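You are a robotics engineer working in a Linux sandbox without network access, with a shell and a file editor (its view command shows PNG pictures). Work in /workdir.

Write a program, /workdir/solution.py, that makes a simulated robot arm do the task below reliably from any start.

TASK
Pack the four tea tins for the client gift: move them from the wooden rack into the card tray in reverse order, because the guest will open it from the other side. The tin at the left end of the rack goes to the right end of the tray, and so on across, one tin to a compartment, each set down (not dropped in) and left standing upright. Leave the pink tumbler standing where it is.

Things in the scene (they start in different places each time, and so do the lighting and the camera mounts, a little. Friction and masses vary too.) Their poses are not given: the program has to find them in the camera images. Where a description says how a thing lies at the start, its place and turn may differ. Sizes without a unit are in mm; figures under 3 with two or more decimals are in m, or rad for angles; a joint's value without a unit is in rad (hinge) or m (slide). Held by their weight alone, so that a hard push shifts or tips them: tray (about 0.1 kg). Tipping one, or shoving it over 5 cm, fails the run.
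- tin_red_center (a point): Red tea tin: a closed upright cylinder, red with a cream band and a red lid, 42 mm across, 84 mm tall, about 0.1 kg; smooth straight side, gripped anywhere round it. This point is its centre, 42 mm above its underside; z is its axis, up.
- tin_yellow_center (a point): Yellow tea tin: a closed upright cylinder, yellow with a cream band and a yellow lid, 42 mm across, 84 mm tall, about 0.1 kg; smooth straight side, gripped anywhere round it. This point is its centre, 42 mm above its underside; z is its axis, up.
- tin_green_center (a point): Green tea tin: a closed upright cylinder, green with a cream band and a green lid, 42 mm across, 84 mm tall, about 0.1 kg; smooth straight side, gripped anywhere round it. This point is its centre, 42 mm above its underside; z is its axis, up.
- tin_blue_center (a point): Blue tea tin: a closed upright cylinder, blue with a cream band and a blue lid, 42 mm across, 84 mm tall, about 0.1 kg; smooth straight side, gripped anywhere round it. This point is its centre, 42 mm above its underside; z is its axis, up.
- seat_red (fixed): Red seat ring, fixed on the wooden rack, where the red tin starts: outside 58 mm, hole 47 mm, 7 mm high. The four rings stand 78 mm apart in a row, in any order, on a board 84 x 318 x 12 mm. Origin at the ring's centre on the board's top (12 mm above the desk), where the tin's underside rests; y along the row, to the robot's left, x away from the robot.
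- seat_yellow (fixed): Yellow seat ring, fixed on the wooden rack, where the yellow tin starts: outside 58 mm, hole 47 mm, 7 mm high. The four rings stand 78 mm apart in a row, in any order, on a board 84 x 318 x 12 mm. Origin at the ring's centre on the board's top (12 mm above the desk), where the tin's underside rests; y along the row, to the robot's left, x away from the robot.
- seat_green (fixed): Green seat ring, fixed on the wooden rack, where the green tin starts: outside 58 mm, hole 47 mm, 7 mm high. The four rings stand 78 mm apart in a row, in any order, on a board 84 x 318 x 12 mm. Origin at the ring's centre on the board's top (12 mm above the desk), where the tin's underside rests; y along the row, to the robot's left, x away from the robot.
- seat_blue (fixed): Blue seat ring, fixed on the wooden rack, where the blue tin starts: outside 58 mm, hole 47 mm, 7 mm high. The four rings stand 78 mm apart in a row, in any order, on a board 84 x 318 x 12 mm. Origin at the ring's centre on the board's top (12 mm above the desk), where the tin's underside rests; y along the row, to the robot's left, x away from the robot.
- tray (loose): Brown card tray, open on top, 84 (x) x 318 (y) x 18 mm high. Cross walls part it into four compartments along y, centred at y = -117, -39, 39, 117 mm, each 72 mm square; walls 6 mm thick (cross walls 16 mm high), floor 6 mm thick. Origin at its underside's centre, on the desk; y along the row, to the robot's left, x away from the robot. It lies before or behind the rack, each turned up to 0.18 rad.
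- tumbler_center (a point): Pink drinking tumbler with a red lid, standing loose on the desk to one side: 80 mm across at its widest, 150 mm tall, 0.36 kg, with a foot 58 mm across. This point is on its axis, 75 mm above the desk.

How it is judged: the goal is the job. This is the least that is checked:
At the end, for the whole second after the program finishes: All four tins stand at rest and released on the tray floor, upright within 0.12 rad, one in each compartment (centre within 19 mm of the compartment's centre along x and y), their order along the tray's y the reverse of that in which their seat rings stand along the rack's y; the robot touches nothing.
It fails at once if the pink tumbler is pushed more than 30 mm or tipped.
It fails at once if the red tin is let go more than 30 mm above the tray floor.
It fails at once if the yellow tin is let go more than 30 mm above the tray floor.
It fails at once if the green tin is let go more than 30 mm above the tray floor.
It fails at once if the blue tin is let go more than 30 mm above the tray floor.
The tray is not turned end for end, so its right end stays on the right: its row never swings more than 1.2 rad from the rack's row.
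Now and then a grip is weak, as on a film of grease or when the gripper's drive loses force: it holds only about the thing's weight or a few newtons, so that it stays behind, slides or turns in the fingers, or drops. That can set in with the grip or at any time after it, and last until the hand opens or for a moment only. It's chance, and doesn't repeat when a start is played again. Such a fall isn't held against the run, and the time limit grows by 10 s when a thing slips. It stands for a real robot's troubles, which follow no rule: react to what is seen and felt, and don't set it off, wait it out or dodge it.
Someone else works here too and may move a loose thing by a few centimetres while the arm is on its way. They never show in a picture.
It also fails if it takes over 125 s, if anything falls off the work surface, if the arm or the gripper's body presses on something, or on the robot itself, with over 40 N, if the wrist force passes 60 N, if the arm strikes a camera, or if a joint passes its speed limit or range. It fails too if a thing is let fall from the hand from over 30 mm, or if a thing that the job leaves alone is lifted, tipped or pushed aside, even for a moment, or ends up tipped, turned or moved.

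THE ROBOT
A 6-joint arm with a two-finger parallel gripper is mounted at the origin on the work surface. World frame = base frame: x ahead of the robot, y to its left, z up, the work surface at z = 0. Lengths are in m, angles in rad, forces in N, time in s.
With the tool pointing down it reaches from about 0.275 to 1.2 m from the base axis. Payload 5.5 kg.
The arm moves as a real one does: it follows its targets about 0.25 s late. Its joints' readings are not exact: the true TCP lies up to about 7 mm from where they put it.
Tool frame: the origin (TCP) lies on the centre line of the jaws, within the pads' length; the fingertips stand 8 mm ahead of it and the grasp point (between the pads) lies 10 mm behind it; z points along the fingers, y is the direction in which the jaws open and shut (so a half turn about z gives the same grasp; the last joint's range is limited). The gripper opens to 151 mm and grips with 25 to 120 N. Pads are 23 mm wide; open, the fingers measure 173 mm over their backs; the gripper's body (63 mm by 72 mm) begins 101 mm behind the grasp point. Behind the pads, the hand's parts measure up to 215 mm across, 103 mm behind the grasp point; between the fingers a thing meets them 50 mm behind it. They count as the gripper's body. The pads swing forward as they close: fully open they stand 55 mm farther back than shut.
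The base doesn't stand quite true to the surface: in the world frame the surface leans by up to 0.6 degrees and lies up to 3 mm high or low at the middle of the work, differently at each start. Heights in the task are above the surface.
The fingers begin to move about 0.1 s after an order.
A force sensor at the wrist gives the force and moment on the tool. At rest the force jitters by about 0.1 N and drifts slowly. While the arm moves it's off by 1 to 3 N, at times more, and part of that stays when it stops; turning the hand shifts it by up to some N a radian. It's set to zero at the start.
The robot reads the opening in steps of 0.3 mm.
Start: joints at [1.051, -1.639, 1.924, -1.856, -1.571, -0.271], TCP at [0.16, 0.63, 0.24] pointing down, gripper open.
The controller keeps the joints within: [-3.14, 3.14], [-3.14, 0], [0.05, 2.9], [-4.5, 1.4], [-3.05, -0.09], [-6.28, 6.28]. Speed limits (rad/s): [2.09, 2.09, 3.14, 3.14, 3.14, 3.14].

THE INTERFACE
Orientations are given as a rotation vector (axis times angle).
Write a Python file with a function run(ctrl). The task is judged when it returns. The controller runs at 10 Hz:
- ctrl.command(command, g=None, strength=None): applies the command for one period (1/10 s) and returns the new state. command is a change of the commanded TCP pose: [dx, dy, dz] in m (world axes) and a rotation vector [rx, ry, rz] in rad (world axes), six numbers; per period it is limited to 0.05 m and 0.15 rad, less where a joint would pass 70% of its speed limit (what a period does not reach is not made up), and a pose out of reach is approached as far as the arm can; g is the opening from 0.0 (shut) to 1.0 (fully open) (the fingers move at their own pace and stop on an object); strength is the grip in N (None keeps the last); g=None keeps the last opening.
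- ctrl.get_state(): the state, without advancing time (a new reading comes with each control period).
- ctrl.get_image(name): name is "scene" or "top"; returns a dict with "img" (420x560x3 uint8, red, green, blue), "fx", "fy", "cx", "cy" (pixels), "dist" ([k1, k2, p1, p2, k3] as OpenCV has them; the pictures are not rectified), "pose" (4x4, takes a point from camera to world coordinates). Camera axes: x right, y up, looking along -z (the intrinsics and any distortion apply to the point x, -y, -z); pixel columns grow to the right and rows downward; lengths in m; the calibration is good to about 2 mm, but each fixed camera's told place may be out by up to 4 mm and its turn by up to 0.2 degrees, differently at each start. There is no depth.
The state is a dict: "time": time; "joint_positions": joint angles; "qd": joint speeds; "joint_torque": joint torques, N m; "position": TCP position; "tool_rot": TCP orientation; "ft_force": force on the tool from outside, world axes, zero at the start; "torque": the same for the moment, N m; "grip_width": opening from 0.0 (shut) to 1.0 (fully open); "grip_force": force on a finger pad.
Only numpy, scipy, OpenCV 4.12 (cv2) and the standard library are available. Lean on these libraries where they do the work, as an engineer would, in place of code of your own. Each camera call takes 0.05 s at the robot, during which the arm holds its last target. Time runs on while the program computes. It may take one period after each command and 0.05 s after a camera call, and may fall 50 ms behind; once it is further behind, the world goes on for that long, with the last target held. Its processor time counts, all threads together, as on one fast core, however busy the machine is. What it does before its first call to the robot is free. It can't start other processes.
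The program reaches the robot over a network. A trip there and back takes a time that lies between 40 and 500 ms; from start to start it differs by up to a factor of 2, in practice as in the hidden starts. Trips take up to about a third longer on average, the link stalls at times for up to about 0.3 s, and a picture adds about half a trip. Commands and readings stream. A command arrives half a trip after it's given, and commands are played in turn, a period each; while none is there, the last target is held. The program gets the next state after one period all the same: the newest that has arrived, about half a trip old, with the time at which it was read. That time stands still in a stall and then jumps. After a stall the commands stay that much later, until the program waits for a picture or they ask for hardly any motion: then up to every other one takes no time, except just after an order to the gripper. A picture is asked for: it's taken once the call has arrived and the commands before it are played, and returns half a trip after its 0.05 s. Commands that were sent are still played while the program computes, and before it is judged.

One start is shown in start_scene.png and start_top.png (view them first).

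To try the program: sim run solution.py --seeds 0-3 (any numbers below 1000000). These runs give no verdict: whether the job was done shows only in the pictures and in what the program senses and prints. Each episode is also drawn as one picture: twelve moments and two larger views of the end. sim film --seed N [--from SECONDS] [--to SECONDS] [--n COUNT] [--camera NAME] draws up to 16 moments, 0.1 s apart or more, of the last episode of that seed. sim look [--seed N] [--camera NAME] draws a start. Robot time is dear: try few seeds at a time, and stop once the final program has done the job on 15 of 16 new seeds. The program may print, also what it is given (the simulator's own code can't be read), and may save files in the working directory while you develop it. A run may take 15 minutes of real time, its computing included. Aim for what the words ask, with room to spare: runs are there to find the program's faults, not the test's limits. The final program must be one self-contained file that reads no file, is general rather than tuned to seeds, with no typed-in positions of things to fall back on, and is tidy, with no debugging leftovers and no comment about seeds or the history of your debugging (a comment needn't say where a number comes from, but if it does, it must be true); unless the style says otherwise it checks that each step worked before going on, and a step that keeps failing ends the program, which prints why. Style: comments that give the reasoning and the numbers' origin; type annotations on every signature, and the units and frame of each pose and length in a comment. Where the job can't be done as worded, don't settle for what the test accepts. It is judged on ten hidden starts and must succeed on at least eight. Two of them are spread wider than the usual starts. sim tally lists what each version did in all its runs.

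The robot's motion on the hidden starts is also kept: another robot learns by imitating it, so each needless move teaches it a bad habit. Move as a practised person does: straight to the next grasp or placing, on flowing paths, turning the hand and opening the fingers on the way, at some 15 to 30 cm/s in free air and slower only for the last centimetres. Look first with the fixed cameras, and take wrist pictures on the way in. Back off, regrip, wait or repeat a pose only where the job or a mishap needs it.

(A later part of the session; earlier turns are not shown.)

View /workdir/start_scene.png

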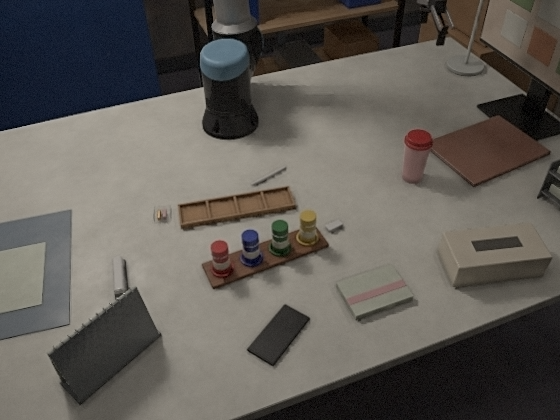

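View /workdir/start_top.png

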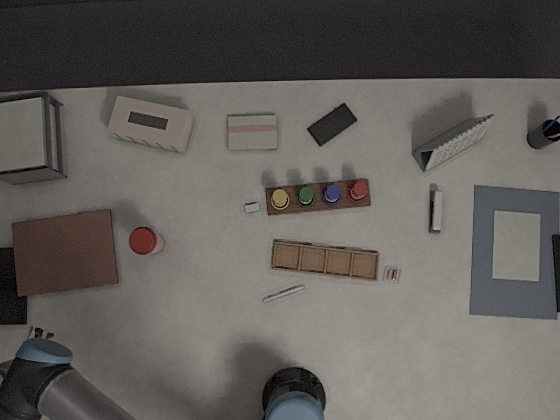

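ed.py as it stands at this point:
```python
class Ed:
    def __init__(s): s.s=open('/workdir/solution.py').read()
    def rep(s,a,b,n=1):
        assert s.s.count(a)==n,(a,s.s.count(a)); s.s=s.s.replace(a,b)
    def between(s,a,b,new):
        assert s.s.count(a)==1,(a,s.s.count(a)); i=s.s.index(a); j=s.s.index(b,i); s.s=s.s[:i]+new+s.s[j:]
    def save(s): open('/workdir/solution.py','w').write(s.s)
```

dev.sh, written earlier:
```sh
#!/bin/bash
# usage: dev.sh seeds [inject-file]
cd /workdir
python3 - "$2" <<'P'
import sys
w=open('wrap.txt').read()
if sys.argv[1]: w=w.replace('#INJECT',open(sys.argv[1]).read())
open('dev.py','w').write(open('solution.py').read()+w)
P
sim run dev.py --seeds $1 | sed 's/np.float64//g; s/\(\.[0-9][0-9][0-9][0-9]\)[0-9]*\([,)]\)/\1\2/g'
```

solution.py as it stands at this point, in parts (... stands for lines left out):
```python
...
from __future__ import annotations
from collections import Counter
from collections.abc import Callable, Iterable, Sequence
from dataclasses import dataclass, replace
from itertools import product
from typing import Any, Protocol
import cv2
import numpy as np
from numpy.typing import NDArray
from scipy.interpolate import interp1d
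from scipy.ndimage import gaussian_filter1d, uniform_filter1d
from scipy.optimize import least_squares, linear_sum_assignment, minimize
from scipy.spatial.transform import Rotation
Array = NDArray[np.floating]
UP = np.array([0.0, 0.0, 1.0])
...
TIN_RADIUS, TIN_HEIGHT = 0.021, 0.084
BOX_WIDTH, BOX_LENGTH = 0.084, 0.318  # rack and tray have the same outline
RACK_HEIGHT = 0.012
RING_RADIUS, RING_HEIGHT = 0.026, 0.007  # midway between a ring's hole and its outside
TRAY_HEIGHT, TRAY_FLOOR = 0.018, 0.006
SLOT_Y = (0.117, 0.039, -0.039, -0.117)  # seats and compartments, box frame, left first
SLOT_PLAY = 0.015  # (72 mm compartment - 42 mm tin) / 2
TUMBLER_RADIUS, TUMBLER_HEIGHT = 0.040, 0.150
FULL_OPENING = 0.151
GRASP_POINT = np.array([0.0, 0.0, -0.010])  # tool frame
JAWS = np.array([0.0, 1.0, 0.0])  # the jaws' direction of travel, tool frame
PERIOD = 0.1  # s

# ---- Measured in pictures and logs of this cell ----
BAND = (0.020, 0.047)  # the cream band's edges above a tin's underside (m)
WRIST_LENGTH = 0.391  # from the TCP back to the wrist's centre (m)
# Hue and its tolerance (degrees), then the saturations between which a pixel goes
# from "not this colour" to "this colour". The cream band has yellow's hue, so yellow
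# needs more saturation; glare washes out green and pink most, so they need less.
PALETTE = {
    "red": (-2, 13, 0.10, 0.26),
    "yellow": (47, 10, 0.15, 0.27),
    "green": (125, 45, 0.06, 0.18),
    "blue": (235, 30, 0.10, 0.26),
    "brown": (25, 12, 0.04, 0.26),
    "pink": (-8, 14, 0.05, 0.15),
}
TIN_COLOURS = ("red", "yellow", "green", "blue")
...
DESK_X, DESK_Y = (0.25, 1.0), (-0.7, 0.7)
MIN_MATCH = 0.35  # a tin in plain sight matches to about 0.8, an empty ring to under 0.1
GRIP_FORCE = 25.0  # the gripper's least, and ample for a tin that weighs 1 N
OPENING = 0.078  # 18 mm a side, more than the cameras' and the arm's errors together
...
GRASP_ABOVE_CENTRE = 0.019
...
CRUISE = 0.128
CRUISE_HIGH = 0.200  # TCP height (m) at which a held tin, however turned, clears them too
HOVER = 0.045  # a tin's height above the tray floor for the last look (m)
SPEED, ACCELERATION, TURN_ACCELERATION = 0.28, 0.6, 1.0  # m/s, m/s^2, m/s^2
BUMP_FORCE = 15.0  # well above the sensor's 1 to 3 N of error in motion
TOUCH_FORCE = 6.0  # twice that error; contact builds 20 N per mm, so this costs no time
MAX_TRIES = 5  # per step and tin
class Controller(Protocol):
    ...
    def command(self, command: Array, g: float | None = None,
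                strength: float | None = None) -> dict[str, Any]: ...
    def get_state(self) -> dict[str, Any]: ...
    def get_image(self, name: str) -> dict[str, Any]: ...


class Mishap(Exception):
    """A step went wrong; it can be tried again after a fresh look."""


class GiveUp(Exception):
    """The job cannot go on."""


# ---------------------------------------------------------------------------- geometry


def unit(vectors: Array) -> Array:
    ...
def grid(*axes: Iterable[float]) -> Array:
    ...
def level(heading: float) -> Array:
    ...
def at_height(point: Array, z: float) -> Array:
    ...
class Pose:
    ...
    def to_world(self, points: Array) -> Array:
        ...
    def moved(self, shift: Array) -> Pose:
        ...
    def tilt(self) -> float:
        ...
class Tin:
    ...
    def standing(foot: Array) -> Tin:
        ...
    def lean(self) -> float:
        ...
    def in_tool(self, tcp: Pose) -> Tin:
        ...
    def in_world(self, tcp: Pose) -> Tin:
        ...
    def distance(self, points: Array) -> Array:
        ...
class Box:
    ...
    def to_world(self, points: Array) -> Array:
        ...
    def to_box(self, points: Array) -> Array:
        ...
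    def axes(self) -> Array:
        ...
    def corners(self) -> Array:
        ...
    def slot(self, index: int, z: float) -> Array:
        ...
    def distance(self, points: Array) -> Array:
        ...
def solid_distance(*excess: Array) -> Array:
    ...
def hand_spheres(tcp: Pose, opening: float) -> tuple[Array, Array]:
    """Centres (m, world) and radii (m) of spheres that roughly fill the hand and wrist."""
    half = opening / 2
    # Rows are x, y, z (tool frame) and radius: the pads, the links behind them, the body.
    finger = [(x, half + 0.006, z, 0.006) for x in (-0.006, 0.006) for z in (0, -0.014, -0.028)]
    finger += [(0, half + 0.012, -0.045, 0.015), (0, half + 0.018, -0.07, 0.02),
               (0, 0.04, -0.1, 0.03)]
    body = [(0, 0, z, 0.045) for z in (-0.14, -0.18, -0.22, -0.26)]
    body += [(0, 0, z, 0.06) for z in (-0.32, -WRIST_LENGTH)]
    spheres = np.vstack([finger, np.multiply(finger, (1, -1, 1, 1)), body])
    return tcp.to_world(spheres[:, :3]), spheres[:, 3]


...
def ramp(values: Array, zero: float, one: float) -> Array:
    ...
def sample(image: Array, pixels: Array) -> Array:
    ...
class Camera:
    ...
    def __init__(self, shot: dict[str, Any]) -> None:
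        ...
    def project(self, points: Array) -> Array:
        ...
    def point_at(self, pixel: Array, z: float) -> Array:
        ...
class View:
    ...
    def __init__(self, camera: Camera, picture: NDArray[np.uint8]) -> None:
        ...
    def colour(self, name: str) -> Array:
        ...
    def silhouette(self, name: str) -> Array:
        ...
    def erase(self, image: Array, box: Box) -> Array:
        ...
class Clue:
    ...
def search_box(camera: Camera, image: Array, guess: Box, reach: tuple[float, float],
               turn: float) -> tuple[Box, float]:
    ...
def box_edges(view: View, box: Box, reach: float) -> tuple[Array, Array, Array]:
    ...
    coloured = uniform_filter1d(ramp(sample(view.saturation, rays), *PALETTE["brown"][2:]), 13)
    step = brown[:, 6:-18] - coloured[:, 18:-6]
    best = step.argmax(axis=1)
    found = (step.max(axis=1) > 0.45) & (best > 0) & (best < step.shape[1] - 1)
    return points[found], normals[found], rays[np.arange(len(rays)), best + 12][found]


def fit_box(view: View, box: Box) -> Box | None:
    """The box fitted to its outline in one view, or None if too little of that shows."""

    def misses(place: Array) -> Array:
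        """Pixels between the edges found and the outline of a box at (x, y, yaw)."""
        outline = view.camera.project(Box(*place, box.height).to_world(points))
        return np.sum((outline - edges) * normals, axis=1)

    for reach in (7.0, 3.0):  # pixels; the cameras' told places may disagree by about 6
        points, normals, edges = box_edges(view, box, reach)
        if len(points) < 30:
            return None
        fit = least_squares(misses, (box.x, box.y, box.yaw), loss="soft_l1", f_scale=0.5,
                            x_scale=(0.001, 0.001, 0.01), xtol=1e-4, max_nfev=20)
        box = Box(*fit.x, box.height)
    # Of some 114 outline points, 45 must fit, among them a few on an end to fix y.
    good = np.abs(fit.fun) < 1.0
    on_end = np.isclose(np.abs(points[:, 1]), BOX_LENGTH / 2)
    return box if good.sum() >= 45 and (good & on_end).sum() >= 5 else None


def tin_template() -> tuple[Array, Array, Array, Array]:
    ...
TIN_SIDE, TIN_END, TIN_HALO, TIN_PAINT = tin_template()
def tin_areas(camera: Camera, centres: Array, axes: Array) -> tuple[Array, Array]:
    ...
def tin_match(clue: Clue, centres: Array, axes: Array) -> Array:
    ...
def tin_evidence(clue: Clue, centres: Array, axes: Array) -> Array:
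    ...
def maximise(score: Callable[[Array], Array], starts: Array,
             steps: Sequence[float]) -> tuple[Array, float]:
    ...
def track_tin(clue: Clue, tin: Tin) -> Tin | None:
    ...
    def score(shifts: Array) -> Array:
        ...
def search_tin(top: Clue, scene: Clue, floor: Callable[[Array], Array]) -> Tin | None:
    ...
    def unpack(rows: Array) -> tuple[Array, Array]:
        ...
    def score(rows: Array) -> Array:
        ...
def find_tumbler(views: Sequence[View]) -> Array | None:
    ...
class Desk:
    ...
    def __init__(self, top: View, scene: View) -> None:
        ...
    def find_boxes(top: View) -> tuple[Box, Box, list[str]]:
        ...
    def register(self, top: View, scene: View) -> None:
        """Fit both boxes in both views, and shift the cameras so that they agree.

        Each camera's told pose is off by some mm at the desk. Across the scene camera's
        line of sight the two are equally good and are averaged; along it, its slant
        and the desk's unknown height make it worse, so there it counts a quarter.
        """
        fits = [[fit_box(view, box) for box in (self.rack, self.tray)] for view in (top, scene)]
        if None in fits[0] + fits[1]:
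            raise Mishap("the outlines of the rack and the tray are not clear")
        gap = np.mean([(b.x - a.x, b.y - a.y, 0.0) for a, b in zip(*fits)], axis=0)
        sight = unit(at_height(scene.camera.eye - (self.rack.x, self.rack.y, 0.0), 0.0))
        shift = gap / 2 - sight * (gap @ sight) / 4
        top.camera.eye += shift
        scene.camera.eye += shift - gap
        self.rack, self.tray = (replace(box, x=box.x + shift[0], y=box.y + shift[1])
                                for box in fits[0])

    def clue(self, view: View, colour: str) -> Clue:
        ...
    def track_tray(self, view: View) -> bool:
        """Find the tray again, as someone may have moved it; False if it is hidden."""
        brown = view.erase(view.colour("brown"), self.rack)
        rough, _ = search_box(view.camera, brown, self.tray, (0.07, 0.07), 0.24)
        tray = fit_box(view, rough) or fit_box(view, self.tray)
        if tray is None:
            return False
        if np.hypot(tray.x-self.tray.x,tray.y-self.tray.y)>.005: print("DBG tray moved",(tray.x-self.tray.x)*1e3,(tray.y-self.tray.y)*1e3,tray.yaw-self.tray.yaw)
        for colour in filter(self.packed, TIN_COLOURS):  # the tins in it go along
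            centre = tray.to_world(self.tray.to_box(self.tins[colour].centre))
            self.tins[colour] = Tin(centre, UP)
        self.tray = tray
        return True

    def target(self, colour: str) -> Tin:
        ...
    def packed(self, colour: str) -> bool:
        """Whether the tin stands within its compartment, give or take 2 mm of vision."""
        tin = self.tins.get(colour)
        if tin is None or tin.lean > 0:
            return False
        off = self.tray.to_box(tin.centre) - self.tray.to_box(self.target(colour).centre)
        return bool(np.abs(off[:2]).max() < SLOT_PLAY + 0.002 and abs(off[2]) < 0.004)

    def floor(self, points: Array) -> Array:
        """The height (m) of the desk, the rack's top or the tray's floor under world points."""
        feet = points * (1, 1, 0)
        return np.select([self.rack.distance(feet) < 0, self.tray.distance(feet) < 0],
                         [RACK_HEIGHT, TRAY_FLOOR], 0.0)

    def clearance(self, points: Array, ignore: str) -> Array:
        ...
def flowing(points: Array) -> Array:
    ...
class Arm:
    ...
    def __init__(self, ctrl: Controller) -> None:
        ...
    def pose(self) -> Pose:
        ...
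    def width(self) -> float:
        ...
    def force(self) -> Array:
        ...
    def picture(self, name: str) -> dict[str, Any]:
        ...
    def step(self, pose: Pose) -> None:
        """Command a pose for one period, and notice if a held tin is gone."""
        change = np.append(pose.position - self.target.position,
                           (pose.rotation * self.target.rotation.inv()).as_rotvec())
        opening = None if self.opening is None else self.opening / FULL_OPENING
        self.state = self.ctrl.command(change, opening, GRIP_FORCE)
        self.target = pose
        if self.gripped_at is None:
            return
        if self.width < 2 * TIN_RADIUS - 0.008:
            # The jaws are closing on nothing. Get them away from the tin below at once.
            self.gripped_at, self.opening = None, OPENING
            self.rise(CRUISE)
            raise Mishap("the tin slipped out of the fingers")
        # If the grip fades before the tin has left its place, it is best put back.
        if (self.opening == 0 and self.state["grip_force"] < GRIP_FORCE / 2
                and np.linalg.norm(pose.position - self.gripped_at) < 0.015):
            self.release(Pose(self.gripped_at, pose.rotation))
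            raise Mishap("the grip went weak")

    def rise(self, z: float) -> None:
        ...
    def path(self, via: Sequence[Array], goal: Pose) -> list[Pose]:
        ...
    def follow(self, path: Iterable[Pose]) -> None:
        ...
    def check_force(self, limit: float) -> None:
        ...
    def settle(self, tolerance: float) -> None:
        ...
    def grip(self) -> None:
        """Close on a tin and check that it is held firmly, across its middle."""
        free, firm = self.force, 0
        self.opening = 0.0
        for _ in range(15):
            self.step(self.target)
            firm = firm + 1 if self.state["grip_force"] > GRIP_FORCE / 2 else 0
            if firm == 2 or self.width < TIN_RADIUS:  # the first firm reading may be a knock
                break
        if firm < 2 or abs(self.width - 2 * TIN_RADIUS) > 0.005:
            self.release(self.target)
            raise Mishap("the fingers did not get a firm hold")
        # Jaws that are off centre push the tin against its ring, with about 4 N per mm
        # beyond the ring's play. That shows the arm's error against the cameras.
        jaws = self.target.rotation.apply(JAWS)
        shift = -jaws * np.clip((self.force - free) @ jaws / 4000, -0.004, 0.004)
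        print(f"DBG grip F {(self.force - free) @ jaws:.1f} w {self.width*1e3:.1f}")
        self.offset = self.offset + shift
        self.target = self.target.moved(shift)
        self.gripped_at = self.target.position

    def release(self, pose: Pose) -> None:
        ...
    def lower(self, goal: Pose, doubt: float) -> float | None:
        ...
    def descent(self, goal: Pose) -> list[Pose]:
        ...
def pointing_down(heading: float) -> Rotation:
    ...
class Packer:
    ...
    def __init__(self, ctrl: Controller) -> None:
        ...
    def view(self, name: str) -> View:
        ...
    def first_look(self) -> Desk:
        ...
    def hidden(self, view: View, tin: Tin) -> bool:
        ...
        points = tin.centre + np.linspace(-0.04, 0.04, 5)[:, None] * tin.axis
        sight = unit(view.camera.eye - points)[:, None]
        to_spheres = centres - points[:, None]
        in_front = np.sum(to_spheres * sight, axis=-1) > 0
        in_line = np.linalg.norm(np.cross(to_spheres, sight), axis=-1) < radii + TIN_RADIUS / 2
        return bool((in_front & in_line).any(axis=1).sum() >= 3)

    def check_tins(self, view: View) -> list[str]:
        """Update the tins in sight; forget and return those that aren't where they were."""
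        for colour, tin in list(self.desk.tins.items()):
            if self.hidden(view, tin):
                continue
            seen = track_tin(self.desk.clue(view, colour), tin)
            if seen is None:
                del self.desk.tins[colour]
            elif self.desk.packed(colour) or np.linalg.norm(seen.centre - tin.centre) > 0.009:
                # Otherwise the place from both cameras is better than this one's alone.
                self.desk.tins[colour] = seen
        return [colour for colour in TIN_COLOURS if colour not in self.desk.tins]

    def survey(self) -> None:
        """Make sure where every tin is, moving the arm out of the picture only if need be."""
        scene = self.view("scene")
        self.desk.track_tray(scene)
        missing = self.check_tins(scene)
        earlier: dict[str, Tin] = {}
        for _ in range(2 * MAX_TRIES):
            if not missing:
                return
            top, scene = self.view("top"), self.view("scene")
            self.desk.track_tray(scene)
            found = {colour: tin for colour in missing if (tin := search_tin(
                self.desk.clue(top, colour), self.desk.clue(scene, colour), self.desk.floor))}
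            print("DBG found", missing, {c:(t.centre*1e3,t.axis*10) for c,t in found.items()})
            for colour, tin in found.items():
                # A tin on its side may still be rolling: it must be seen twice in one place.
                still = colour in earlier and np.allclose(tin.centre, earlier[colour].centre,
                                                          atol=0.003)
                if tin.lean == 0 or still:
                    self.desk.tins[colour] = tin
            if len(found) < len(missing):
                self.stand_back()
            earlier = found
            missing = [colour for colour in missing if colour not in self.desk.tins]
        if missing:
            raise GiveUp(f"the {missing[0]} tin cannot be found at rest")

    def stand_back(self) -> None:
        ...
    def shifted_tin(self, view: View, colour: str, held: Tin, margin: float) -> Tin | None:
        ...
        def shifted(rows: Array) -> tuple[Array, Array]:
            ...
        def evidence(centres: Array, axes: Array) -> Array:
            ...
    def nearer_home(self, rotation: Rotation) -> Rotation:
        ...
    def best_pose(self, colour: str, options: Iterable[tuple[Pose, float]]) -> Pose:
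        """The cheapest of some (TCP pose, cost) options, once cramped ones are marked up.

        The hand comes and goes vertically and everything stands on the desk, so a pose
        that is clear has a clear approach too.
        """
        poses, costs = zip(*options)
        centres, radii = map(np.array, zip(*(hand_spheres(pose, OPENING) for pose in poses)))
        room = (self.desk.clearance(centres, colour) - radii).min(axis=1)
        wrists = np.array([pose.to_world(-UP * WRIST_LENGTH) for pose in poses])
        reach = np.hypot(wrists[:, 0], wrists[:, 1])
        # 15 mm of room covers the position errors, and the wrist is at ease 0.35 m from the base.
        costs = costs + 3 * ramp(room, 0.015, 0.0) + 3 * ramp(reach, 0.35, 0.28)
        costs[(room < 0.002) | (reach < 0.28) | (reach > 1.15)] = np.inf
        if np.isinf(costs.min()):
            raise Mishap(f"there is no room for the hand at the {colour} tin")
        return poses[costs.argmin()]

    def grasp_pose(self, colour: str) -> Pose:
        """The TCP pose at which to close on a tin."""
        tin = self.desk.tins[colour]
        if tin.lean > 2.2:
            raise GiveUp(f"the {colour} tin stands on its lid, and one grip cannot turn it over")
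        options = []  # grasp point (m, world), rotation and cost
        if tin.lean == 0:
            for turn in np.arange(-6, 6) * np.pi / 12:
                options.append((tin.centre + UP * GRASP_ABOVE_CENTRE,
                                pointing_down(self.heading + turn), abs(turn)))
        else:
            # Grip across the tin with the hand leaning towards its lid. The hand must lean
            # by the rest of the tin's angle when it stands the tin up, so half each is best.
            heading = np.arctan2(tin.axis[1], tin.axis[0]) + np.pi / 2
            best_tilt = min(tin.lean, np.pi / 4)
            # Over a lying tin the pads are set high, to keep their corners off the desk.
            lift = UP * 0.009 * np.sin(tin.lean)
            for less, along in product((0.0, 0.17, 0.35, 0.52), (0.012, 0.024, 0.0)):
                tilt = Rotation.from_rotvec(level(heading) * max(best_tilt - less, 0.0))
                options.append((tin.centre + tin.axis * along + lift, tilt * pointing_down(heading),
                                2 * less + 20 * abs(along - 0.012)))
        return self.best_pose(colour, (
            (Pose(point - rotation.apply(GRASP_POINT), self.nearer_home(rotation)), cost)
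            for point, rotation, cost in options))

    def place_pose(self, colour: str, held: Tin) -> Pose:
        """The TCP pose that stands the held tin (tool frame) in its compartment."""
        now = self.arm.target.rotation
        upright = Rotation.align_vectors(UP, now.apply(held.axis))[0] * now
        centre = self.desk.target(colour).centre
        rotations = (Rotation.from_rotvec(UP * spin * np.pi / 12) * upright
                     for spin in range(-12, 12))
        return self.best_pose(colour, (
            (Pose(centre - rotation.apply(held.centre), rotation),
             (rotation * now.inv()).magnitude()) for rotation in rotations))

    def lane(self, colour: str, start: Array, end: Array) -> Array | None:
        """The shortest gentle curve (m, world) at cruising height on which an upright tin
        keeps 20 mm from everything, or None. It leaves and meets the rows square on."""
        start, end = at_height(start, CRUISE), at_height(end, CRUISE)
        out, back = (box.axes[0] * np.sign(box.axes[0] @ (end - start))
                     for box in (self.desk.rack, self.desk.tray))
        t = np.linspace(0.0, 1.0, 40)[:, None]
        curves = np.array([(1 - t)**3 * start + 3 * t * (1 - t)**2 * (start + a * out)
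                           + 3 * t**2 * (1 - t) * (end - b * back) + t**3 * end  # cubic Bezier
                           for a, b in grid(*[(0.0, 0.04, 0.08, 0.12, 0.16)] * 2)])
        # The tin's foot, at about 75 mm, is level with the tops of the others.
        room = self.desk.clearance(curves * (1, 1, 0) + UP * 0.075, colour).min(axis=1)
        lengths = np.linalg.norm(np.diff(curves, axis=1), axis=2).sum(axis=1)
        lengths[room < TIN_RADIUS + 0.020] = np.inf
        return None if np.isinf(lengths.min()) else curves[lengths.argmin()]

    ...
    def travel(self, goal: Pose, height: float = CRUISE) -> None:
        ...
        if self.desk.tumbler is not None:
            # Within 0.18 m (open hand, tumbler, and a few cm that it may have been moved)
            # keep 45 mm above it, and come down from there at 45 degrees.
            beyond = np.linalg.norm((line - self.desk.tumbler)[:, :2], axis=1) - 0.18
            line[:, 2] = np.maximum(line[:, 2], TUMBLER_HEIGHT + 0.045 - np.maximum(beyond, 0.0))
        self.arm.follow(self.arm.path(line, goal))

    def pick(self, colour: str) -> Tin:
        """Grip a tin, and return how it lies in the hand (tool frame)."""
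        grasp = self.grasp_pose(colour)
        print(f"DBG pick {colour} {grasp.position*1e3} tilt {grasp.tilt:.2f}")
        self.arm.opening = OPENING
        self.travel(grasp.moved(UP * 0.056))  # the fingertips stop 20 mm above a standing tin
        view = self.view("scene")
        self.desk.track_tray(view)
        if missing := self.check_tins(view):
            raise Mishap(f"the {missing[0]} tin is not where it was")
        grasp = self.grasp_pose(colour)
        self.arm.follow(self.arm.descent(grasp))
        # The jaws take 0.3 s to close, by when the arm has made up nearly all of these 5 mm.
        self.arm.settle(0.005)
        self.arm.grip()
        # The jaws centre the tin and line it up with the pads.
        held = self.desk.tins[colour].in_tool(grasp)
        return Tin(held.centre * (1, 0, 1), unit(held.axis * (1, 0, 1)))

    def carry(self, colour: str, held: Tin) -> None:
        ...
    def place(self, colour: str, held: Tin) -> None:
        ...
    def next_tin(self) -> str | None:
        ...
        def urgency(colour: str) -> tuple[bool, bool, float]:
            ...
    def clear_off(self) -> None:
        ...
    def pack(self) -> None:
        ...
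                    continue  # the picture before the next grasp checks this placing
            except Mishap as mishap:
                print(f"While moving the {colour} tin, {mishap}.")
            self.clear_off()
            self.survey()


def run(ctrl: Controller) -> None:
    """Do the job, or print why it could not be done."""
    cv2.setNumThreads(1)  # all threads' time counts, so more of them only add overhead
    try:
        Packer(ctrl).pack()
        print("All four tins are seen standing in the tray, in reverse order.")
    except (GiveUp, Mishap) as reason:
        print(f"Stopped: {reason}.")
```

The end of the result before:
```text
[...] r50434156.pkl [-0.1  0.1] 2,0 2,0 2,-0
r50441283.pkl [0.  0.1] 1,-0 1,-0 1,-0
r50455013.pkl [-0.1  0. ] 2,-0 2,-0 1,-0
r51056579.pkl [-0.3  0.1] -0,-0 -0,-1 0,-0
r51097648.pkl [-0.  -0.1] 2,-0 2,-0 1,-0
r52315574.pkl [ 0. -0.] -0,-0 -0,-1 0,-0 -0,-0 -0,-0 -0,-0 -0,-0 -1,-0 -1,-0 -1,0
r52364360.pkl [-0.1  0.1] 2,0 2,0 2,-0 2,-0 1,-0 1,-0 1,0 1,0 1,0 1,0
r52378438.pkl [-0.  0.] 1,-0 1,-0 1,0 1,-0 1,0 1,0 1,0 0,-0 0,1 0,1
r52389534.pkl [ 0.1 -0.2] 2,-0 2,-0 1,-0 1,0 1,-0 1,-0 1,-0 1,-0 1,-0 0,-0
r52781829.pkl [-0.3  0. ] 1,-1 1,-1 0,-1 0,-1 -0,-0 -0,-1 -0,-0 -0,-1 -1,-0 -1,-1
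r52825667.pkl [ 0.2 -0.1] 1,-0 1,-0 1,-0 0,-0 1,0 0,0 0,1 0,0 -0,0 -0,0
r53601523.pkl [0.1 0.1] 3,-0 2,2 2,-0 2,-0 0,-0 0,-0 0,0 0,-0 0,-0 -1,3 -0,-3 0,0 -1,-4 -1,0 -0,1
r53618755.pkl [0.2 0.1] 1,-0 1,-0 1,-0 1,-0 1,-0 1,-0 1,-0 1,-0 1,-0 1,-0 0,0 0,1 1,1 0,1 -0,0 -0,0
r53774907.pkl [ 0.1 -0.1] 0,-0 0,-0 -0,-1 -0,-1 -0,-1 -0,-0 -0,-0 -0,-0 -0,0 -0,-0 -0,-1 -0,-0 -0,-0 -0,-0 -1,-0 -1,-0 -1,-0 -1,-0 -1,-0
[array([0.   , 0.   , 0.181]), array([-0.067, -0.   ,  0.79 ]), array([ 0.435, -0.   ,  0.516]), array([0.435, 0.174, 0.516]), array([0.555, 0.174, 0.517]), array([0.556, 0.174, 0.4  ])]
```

```bash
cd /workdir; python3 - <<'E'
from ed import Ed
e=Ed()
e.rep('''class GiveUp(''','''class WeakGrip(Mishap):
    """The grip was felt to be weak, and the jaws have opened round the tin again."""


class GiveUp(''')
e.rep("WRIST_LENGTH = 0.391  # from the TCP back to the wrist's centre (m)\n","""# The joint readings fit a UR10e with a 274 mm tool. From that arm's dimensions (m):
WRIST_LENGTH = 0.391  # from the TCP back to the wrist's centre
WRIST_OFFSET = 0.174  # from the wrist's centre sideways to the plane of the arm
WRIST_LINK = 0.120  # from the wrist's centre to the axis of the fourth joint
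""")
e.between('''    body += [(0, 0, z, 0.06)''','\n\n# ------','''    body += [(0, 0, z, 0.065) for z in (-0.32, -WRIST_LENGTH)]
    spheres = np.vstack([finger, np.multiply(finger, (1, -1, 1, 1)), body])
    centres = tcp.to_world(spheres[:, :3])
    # The fourth joint's housing comes low too when the hand leans. Its axis is level and
    # square to the arm's plane, and the link to it is square to that axis and the hand's.
    wrist = centres[-1]
    swing = np.arcsin(min(WRIST_OFFSET / np.hypot(*wrist[:2]), 1.0))
    axis = level(np.arctan2(wrist[1], wrist[0]) - swing + np.pi / 2)
    joint = wrist + WRIST_LINK * unit(np.cross(axis, tcp.rotation.apply(UP)))
    housing = joint - np.outer((0.0, 0.5, 1.0), axis * WRIST_OFFSET)
    return np.vstack([centres, housing]), np.append(spheres[:, 3], [0.065] * 3)
''')
# tray tracking
e.rep('''def fit_box(view: View, box: Box) -> Box | None:
    """The box fitted to its outline in one view, or None if too little of that shows."""''','''def fit_box(view: View, box: Box) -> tuple[Box, int]:
    """The box fitted to its outline in one view, and how many outline points agree.

    The count is 0 if too little of the outline shows to fix the box's place.
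    """''')
e.rep('''        if len(points) < 30:
            return None''','''        if len(points) < 30:
            return box, 0''')
e.rep("return box if good.sum() >= 45 and (good & on_end).sum() >= 5 else None","return box, int(good.sum()) if good.sum() >= 45 and (good & on_end).sum() >= 5 else 0")
e.between('''        fits = [[fit_box(''','''        sight = unit(at_height(scene''','''        boxes, counts = zip(*(fit_box(view, box) for view in (top, scene)
                              for box in (self.rack, self.tray)))
        if not all(counts):
            raise Mishap("the outlines of the rack and the tray are not clear")
        from_top, from_scene = boxes[:2], boxes[2:]
        gap = np.mean([(b.x - a.x, b.y - a.y, 0.0) for a, b in zip(from_top, from_scene)], axis=0)
''')
e.rep("for box in fits[0])","for box in from_top)")
e.between('''        tray = fit_box(view, rough) or''','''        if np.hypot(tray.x''','''        stayed, stayed_count = fit_box(view, self.tray)
        moved, moved_count = fit_box(view, rough)
        if not (stayed_count or moved_count):
            return False
        # The hand's edge can pass for an end of the tray, so a move must fit clearly better.
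        tray = moved if moved_count > stayed_count + 8 else stayed
''')
e.rep('''    def floor(self''','''    def blocked(self, colour: str) -> bool:
        """Whether another tin is in or across this one's compartment."""
        centre = self.target(colour).centre
        return any(tin.distance(centre) < TIN_RADIUS + 0.005
                   for other, tin in self.tins.items() if other != colour)

    def floor(self''')
e.rep('raise Mishap("the grip went weak")','raise WeakGrip("the grip went weak")')
e.between('''        free, firm = self.force, 0''','''        # Jaws that are off centre''','''        free = self.force
        self.opening = 0.0
        for _ in range(20):
            before, width = self.state["time"], self.width
            self.step(self.target)
            stopped = self.state["time"] > before and abs(self.width - width) < 0.0007
            if stopped and self.width < OPENING - 0.003:
                break
        width, force = self.width, self.state["grip_force"]
        if abs(width - 2 * TIN_RADIUS) > 0.005:
            self.release(self.target)
            raise Mishap(f"the jaws stopped {width * 1000:.0f} mm apart")
        if force < GRIP_FORCE / 2:
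            self.release(self.target)
            raise WeakGrip("the grip was weak")
''')
e.between('    def check_tins(','''        earlier: dict''','''    def check_tins(self, view: View, must_see: Sequence[str] = ()) -> list[str]:
        """Update the tins in sight; forget and return those that aren't where they were.

        A tin behind the hand gets the benefit of the doubt, unless it is one that must be seen.
        """
        for colour, tin in list(self.desk.tins.items()):
            if colour not in must_see and self.hidden(view, tin):
                continue
            seen = track_tin(self.desk.clue(view, colour), tin)
            if seen is None:
                del self.desk.tins[colour]
            elif self.desk.packed(colour) or np.linalg.norm(seen.centre - tin.centre) > 0.009:
                # Otherwise the place from both cameras is better than this one's alone.
                self.desk.tins[colour] = seen
        return [colour for colour in TIN_COLOURS if colour not in self.desk.tins]

    def survey(self, must_see: Sequence[str]) -> None:
        """Find out where the tins are, moving the arm out of the picture only if need be."""
        scene = self.view("scene")
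        self.desk.track_tray(scene)
        missing = self.check_tins(scene, must_see)
''')
e.rep('''        costs = costs + 3 * ramp(room, 0.015, 0.0) + 3 * ramp(reach, 0.35, 0.28)
''','''        costs = costs + 3 * ramp(room, 0.015, 0.0) + 3 * ramp(reach, 0.35, 0.28)
        # Tall things stand to the sides, so the hand had better not lean along the row.
        costs += 5 * np.abs((wrists - [pose.position for pose in poses]) @ self.desk.tray.axes[1])
''')
e.rep('''            best_tilt = min(tin.lean, np.pi / 4)
''','''            best_tilt = max(min(tin.lean, np.pi / 4), tin.lean / 2)
''')
e.between('''            for less, along in product(''','''        return self.best_pose(colour, (
            (Pose(point''','''            for less, along in product((0.0, 0.17, 0.35, 0.52), (0.012, 0.024, 0.0)):
                tilt = max(best_tilt - less, 0.0)
                if tin.lean - tilt < 1.4:  # the fifth joint's range ends at a lean of 1.48
                    rotation = Rotation.from_rotvec(level(heading) * tilt) * pointing_down(heading)
                    options.append((tin.centre + tin.axis * along + lift, rotation,
                                    4 * less + 20 * abs(along - 0.012)))
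''')
e.between('    def pick(self','def run(ctrl','''    def approach(self, colour: str) -> None:
        """Bring the open jaws round a tin, with a last look at it on the way down."""
        grasp = self.grasp_pose(colour)
        print(f"DBG pick {colour} {grasp.position*1e3} tilt {grasp.tilt:.2f}")
        self.arm.opening = OPENING
        self.travel(grasp.moved(UP * 0.056))  # the fingertips stop 20 mm above a standing tin
        view = self.view("scene")
        self.desk.track_tray(view)
        if missing := self.check_tins(view):
            raise Mishap(f"the {missing[0]} tin is not where it was")
        self.arm.follow(self.arm.descent(self.grasp_pose(colour)))

    def pick(self, colour: str) -> Tin:
        """Grip a tin, and return how it lies in the hand (tool frame)."""
        tin = self.desk.tins[colour]
        # After a weak grip the jaws are still round the tin, and need only close again.
        if tin.lean > 0 or tin.distance(self.arm.target.position) > 0:
            self.approach(colour)
        # The jaws take 0.3 s to close, by when the arm has made up nearly all of these 5 mm.
        self.arm.settle(0.005)
        self.arm.grip()
        # The jaws centre the tin and line it up with the pads.
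        held = self.desk.tins[colour].in_tool(self.arm.target)
        return Tin(held.centre * (1, 0, 1), unit(held.axis * (1, 0, 1)))

    def carry(self, colour: str, held: Tin, low: bool) -> None:
        """Take the held tin (tool frame) to just above its compartment, between the other
        tins if `low` and there is a way, else over them."""
        start, hover = self.arm.target, self.place_pose(colour, held).moved(UP * HOVER)
        upright = max(start.tilt, hover.tilt) < 0.3
        shift = hover.position - start.position
        turn = (hover.rotation * start.rotation.inv()).magnitude()
        if np.linalg.norm(shift) < 0.07 and shift[2] < 0.02 and turn < 0.5:  # already hovering
            self.arm.follow(self.arm.path([], hover))
        elif low and upright and (lane := self.lane(colour, start.position, hover.position)):
            self.arm.follow(self.arm.path(lane, hover))
        else:
            self.travel(hover, CRUISE_HIGH)
        self.arm.settle(0.010)  # near enough to rest for the picture to match the reading

    def set_down(self, colour: str, held: Tin, doubt: float) -> None:
        """From above the compartment, land the held tin (tool frame) and let go. Its
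        height above the floor is known give or take `doubt` (m)."""
        goal = self.place_pose(colour, held)
        print(f"DBG goal {goal.position*1e3} tilt {goal.tilt:.2f} off {self.arm.offset*1e3}")
        start = self.arm.target
        if (np.linalg.norm((goal.position - start.position)[:2]) > SLOT_PLAY
                or (goal.rotation * start.rotation.inv()).magnitude() > 0.2):
            raise Mishap("it is no longer lined up with its compartment")
        contact = self.arm.lower(goal, doubt)
        print(f"DBG felt {contact and (contact-goal.position[2])*1e3}")
        if contact is None:  # a tin sliding in a weak grip lands without pushing back
            print(f"No contact felt under the {colour} tin; the next picture will tell.")
        elif contact > goal.position[2] + doubt + 0.002:
            self.arm.opening = 0.0
            self.arm.rise(goal.position[2] + HOVER)
            raise Mishap("it landed early, perhaps on a wall")
        self.arm.release(Pose(at_height(goal.position, self.arm.pose.position[2]), goal.rotation))
        self.desk.tins[colour] = self.desk.target(colour)

    def place(self, colour: str, held: Tin) -> None:
        """Carry the held tin (tool frame) over, look at it and the tray, and set it down."""
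        # For a tin that stood upright, only the desk's lean and the arm's error leave the
        # floor's height in doubt (m). Pictures of a fallen or shifted tin add their own.
        doubt_upright, doubt_pictured = 0.0035, 0.009
        doubt = doubt_upright if self.desk.tins[colour].lean == 0 else doubt_pictured
        for attempt in range(MAX_TRIES):
            try:
                self.carry(colour, held, low=attempt == 0)
                view = self.view("scene")
                # With a finger across it, an unmoved tin can seem shifted by a margin of
                # up to 0.08. Once something has gone wrong, a shift is more believable.
                if shifted := self.shifted_tin(view, colour, held, 0.05 if attempt else 0.11):
                    print(f"The {colour} tin has shifted in the fingers.")
                    held, doubt = shifted, doubt_pictured
                if not (self.desk.track_tray(view) or self.desk.track_tray(self.view("top"))):
                    raise Mishap("the tray is hidden")
                self.set_down(colour, held, doubt)
                return
            except Mishap as mishap:
                if self.arm.gripped_at is None:
                    raise
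                print(f"While placing the {colour} tin, {mishap}.")
        raise GiveUp(f"the {colour} tin cannot be set down in its compartment")

    def next_tin(self) -> str | None:
        """The tin to move next: a fallen one first, else the nearest; None when done."""
        left = [colour for colour in TIN_COLOURS if not self.desk.packed(colour)]
        free = [colour for colour in left if not self.desk.blocked(colour)]
        if left and not free:
            raise GiveUp("the remaining tins block each other's compartments")
        tins, hand = self.desk.tins, self.arm.target.position
        return min(free, key=lambda c: (tins[c].lean == 0, tins[c].distance(hand)), default=None)

    def clear_off(self) -> None:
        """Lift the open hand until it is above the tins."""
        rise = CRUISE + 0.01 - self.arm.target.position[2]
        if rise > 0.025:
            self.arm.follow(self.arm.path([], self.arm.target.moved(UP * rise)))

    def pack(self) -> None:
        """Move tins until a picture shows all four in their compartments."""
        tries: Counter[str] = Counter()
        while (colour := self.next_tin()) is not None:
            tries[colour] += 1
            if tries[colour] > MAX_TRIES:
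                raise GiveUp(f"the {colour} tin is not packed after {MAX_TRIES} tries")
            try:
                self.place(colour, self.pick(colour))
            except Mishap as mishap:
                print(f"While moving the {colour} tin, {mishap}.")
                if not isinstance(mishap, WeakGrip):
                    self.clear_off()
                    self.survey([colour])
            # A placing is checked by the look before the next grasp; the last needs its own.
            if self.next_tin() is None:
                self.clear_off()
                self.survey(TIN_COLOURS)


''')
e.rep("def lane(self, colour: str, start: Array, end: Array) -> Array | None:","def lane(self, colour: str, start: Array, end: Array) -> list[Array]:")
e.rep("keeps 20 mm from everything, or None. It","keeps 20 mm from everything, if any. It")
e.rep("return None if np.isinf(lengths.min()) else curves[lengths.argmin()]","return [] if np.isinf(lengths.min()) else list(curves[lengths.argmin()])")
e.save()
E
cat > t10.py <<'E'
import pickle,numpy as np,glob,sys,solution as S
from dataclasses import replace
from scipy.spatial.transform import Rotation as Rot
S.print=lambda *a:None
print(S.hand_spheres(S.Pose(np.array([.555,.174,.126]),S.pointing_down(0)),.07)[0][-4:].round(3))
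rng=np.random.default_rng(0);E=[]
for f in sorted(glob.glob('logs/r5[23]*.pkl')):
    log,pics=pickle.load(open(f,'rb'))
    V=[S.View(S.Camera(pics[j][4]),pics[j][4]['img']) for j in (0,1)];D=S.Desk(*V);t0=D.tray
    for p in pics[1:]:
        if p[0]=='scene':
            v=S.View(V[1].camera,p[4]['img'])
            for k in range(4):
                a=rng.uniform(0,6.3) if k else t0.yaw+np.pi/2*rng.choice([-1,1]);r=rng.uniform(.01,.06)
                D.tray=replace(t0,x=t0.x+r*np.cos(a),y=t0.y+r*np.sin(a),yaw=t0.yaw+rng.uniform(-.15,.15)*(k>1))
                ok=D.track_tray(v);e=np.hypot(D.tray.x-t0.x,D.tray.y-t0.y)*1e3;E.append(e)
                if not ok or e>5: print(f,round(p[3]['time'],1),k,ok,round(e,1))
print(len(E),np.percentile(E,[50,90,99]))
E
python3 t10.py; sed -i "s/which=random.choice(\[1,2,3\]),at=random.randint(14,24)/which=random.choice([1,2,3,4]),at=random.randint(13,22)/" inj_drop.txt; ./dev.sh 13-20 inj_drop.txt | grep -vE 'DBG (grip|goal.*tilt 0.00|held|pick.*tilt 0.00)|drawn'
```

```text
[[0.555 0.174 0.517]
 [0.435 0.174 0.517]
 [0.435 0.087 0.517]
 [0.435 0.    0.517]]
440 [0.68891713 1.73022627 3.23563301]
seed 13: stopped at 13.50 s: the arm or the gripper's body pressed on something with over 40 N (gripper body on tissue_box_c0) (13.5 s, 1.01 s of it while the program computed)
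  peaks (forces smoothed over 0.04 s; joint_speed as a share of its limit): {'wrist_N': 40.07, 'joint_speed': 0.2}
  printed:
    6.0 INJECT drop {'n': 13, 'grips': 1, 'which': 1, 'at': 13, 'done': False}
    6.5 While moving the red tin, the tin slipped out of the fingers.
    7.5 DBG found ['red'] {'red': (array([714.6, 306.4,  20.9]), array([ 9.8,  1.8, -0.2]))}
    8.2 DBG found ['red'] {'red': (array([717.4, 299.4,  22.4]), array([9.9, 1.7, 0.1]))}
    8.9 DBG found ['red'] {'red': (array([717.4, 299.4,  22.3]), array([9.9, 1.7, 0.1]))}
    8.9 DBG pick red [722.2 300.2  24.4] tilt 0.79
seed 14: ran (56.03 s, 0.79 s of it while the program computed)
  peaks (forces smoothed over 0.04 s; joint_speed as a share of its limit): {'wrist_N': 23.98, 'joint_speed': 0.29}
  printed:
    10.7 DBG felt -0.025652963745778634
    19.9 DBG felt -2.628251756056299
    24.9 INJECT drop {'n': 17, 'grips': 3, 'which': 3, 'at': 17, 'done': False}
    25.6 While moving the green tin, the tin slipped out of the fingers.
    26.6 DBG found ['green'] {'green': (array([545.7, -82.9,  29.9]), array([8.4, 4.5, 3. ]))}
    27.2 DBG found ['green'] {'green': (array([537.4, -72.5,  23.4]), array([8.8, 4.5, 1.3]))}
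    28.0 DBG found ['green'] {'green': (array([537.1, -72.2,  22.4]), array([8.8, 4.6, 1. ]))}
    28.0 DBG pick green [533.4 -74.2  22.3] tilt 0.44
    40.4 DBG goal [ 453.7 -172.3   43.8] tilt 1.03 off [0.3 0.  0. ]
    42.6 DBG felt 2.2574782537179567
    52.9 DBG felt -1.690889981753603
    54.4 All four tins are seen standing in the tray, in reverse order.
    54.6 END  red top [ 0.5 -2. ] scene [-0.2 -0.5]; yellow top None scene [-0.5 -0.5]; green top None scene [-0.5  8.8]; blue top [ 0.5 -2.8] scene [-0.7 -1.1];
    54.7 /workdir/logs/r55916793.pkl
seed 15: ran (41.62 s, 1.65 s of it while the program computed)
  peaks (forces smoothed over 0.04 s; joint_speed as a share of its limit): {'wrist_N': 21.59, 'joint_speed': 0.32}
  printed:
    10.4 DBG felt -1.8877250495220321
    17.9 DBG felt 2.142395684108331
    26.0 DBG felt -0.5298166185028763
    30.6 INJECT drop {'n': 13, 'grips': 4, 'which': 4, 'at': 13, 'done': False}
    31.1 While moving the blue tin, the tin slipped out of the fingers.
    31.8 DBG found ['blue'] {}
    34.2 DBG found ['blue'] {}
    35.1 DBG found ['blue'] {}
    35.8 DBG found ['blue'] {}
    36.7 DBG found ['blue'] {}
    37.3 DBG found ['blue'] {}
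    38.0 DBG found ['blue'] {}
    38.6 DBG found ['blue'] {}
    39.3 DBG found ['blue'] {}
    39.9 DBG found ['blue'] {}
    40.0 Stopped: the blue tin cannot be found at rest.
    40.2 END  red top [-0.7 -1. ] scene [-2.1  0.9]; yellow top [-1.4 -2.9] scene [-1.7 -2.1]; green top [0.4 0.3] scene [-0.1  0.4]; blue top None scene False;
    40.3 /workdir/logs/r55847881.pkl
seed 16: ran (41.03 s, 1.11 s of it while the program computed)
  peaks (forces smoothed over 0.04 s; joint_speed as a share of its limit): {'wrist_N': 22.36, 'joint_speed': 0.25}
  printed:
    10.8 DBG felt 0.5359227401945943
    19.2 DBG felt -1.1929119839564142
    24.0 INJECT drop {'n': 14, 'grips': 3, 'which': 3, 'at': 14, 'done': False}
    24.7 While moving the blue tin, the tin slipped out of the fingers.
    26.0 DBG found ['blue'] {'blue': (array([ 731.8, -101. ,   29.7]), array([ 9.9,  0.8, -1. ]))}
    27.0 DBG found ['blue'] {'blue': (array([ 731.2, -101. ,   29.4]), array([ 9.9,  0.7, -1.1]))}
    27.0 DBG pick blue [ 735.7 -100.7   30.4] tilt 0.84
    39.4 While placing the blue tin, there is no room for the hand at the blue tin.
    39.4 While placing the blue tin, there is no room for the hand at the blue tin.
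    39.4 While placing the blue tin, there is no room for the hand at the blue tin.
    39.4 While placing the blue tin, there is no room for the hand at the blue tin.
    39.4 While placing the blue tin, there is no room for the hand at the blue tin.
    39.4 Stopped: the blue tin cannot be set down in its compartment.
    39.6 END  red top None scene [ 154.1 -317.4]; yellow top [-0.1 -3. ] scene [-1.1 -1.3]; green top None scene [ 3.3 -0.2]; blue top [10.9  7.8] scene [255.   19.3];
    39.7 /workdir/logs/r55840254.pkl
seed 17: ran (43.77 s, 0.62 s of it while the program computed)
  peaks (forces smoothed over 0.04 s; joint_speed as a share of its limit): {'wrist_N': 25.91, 'joint_speed': 0.32}
  printed:
    9.9 DBG felt -0.20676179981422155
    14.8 INJECT drop {'n': 17, 'grips': 2, 'which': 2, 'at': 17, 'done': False}
    15.6 While moving the green tin, the tin slipped out of the fingers.
    16.2 DBG found ['green'] {}
    18.8 DBG found ['green'] {'green': (array([546.4, -61.3,  42. ]), array([ 0.,  0., 10.]))}
    26.1 DBG felt 1.113755724413218
    32.8 DBG felt 1.5683152938228764
    40.9 DBG felt 3.399468934197854
    42.2 All four tins are seen standing in the tray, in reverse order.
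    42.4 END  red top [-1.1 -1.3] scene [-2.5 -1.7]; yellow top [-2.3 -1.4] scene [-1.5 -0.7]; green top [ 1.9 -3.8] scene [ 0.3 -3.6]; blue top None scene [-3.6 -1.7];
    42.4 /workdir/logs/r55989618.pkl
seed 18: ran (20.88 s, 0.99 s of it while the program computed)
  peaks (forces smoothed over 0.04 s; joint_speed as a share of its limit): {'wrist_N': 24.78, 'joint_speed': 0.32}
  printed:
    9.9 DBG felt -2.985059156099021
    14.3 INJECT drop {'n': 14, 'grips': 2, 'which': 2, 'at': 14, 'done': False}
    14.9 While moving the green tin, the tin slipped out of the fingers.
    15.7 DBG found ['green'] {}
    18.0 DBG found ['green'] {'green': (array([491.7, 109.6,  19.8]), array([-2.5,  9.7, -0.1]))}
    18.6 DBG found ['green'] {'green': (array([491.6, 109.7,  20. ]), array([-2.6,  9.7, -0.2]))}
    18.6 While moving the green tin, there is no room for the hand at the green tin.
    18.8 While moving the green tin, there is no room for the hand at the green tin.
    18.9 While moving the green tin, there is no room for the hand at the green tin.
    19.1 While moving the green tin, there is no room for the hand at the green tin.
    19.3 Stopped: the green tin is not packed after 5 tries.
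    19.5 END  red top None scene [197.4  33.6]; yellow top [0.6 2.8] scene [0.7 2.6]; green top None scene [  69.8 -178.4]; blue top None scene [ 184.4 -121.3];
    19.5 /workdir/logs/r56125771.pkl
seed 19: ran (53.07 s, 0.98 s of it while the program computed)
  peaks (forces smoothed over 0.04 s; joint_speed as a share of its limit): {'wrist_N': 42.1, 'joint_speed': 0.31}
  printed:
    6.1 While moving the blue tin, the grip went weak.
    11.2 DBG felt -2.7869388952281375
    18.7 DBG felt 4.165960487386669
    23.5 INJECT drop {'n': 15, 'grips': 4, 'which': 4, 'at': 15, 'done': False}
    24.2 While moving the yellow tin, the tin slipped out of the fingers.
    25.0 DBG found ['yellow'] {}
    27.4 DBG found ['yellow'] {'yellow': (array([558.3, 127.1,  25.8]), array([-9.9,  1.2,  1. ]))}
    28.0 DBG found ['yellow'] {'yellow': (array([557.4, 127.6,  24.4]), array([-9.9,  1.1,  1. ]))}
    28.0 DBG pick yellow [561.6 127.1  24.3] tilt 0.44
    37.2 DBG goal [473.  123.9  43.8] tilt 1.04 off [ 0.8  0.3 -0. ]
    38.1 DBG felt 11.386295973385343
    38.4 While placing the yellow tin, it landed early, perhaps on a wall.
    39.1 DBG goal [474.2 122.6  43.8] tilt 1.04 off [ 0.8  0.3 -0. ]
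    40.1 DBG felt 9.195869261620693
    50.2 DBG felt 0.39150024014491386
    51.5 All four tins are seen standing in the tray, in reverse order.
    51.7 END  red top [ 2.  -2.9] scene [ 0.1 -1.3]; yellow top [ 3.9 -0.5] scene [6.6 1.6]; green top [-2.2 -7.2] scene [-6.3 -2.6]; blue top [ 4.1 -2.1] scene [ 1.6 -2.3];
    51.7 /workdir/logs/r56537720.pkl
seed 20: ran (46.98 s, 0.42 s of it while the program computed)
  peaks (forces smoothed over 0.04 s; joint_speed as a share of its limit): {'wrist_N': 23.74, 'joint_speed': 0.24}
  printed:
    10.4 DBG felt -0.521846241427662
    19.1 DBG felt -2.573613554788162
    24.2 INJECT drop {'n': 18, 'grips': 3, 'which': 3, 'at': 18, 'done': False}
    25.3 While moving the red tin, the tin slipped out of the fingers.
    30.0 While moving the red tin, the jaws stopped 0 mm apart.
    34.8 While moving the red tin, the jaws stopped 0 mm apart.
    39.3 While moving the red tin, the jaws stopped 0 mm apart.
    44.1 While moving the red tin, the jaws stopped 0 mm apart.
    45.3 Stopped: the red tin is not packed after 5 tries.
    45.5 END  red top None scene [177.8 -12.3]; yellow top [-0.2 -1. ] scene [ 2.4 -3.4]; green top None scene [-2.2  2.6]; blue top None scene [ 152.8 -322.3];
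    45.6 /workdir/logs/r56397255.pkl
8 run
```

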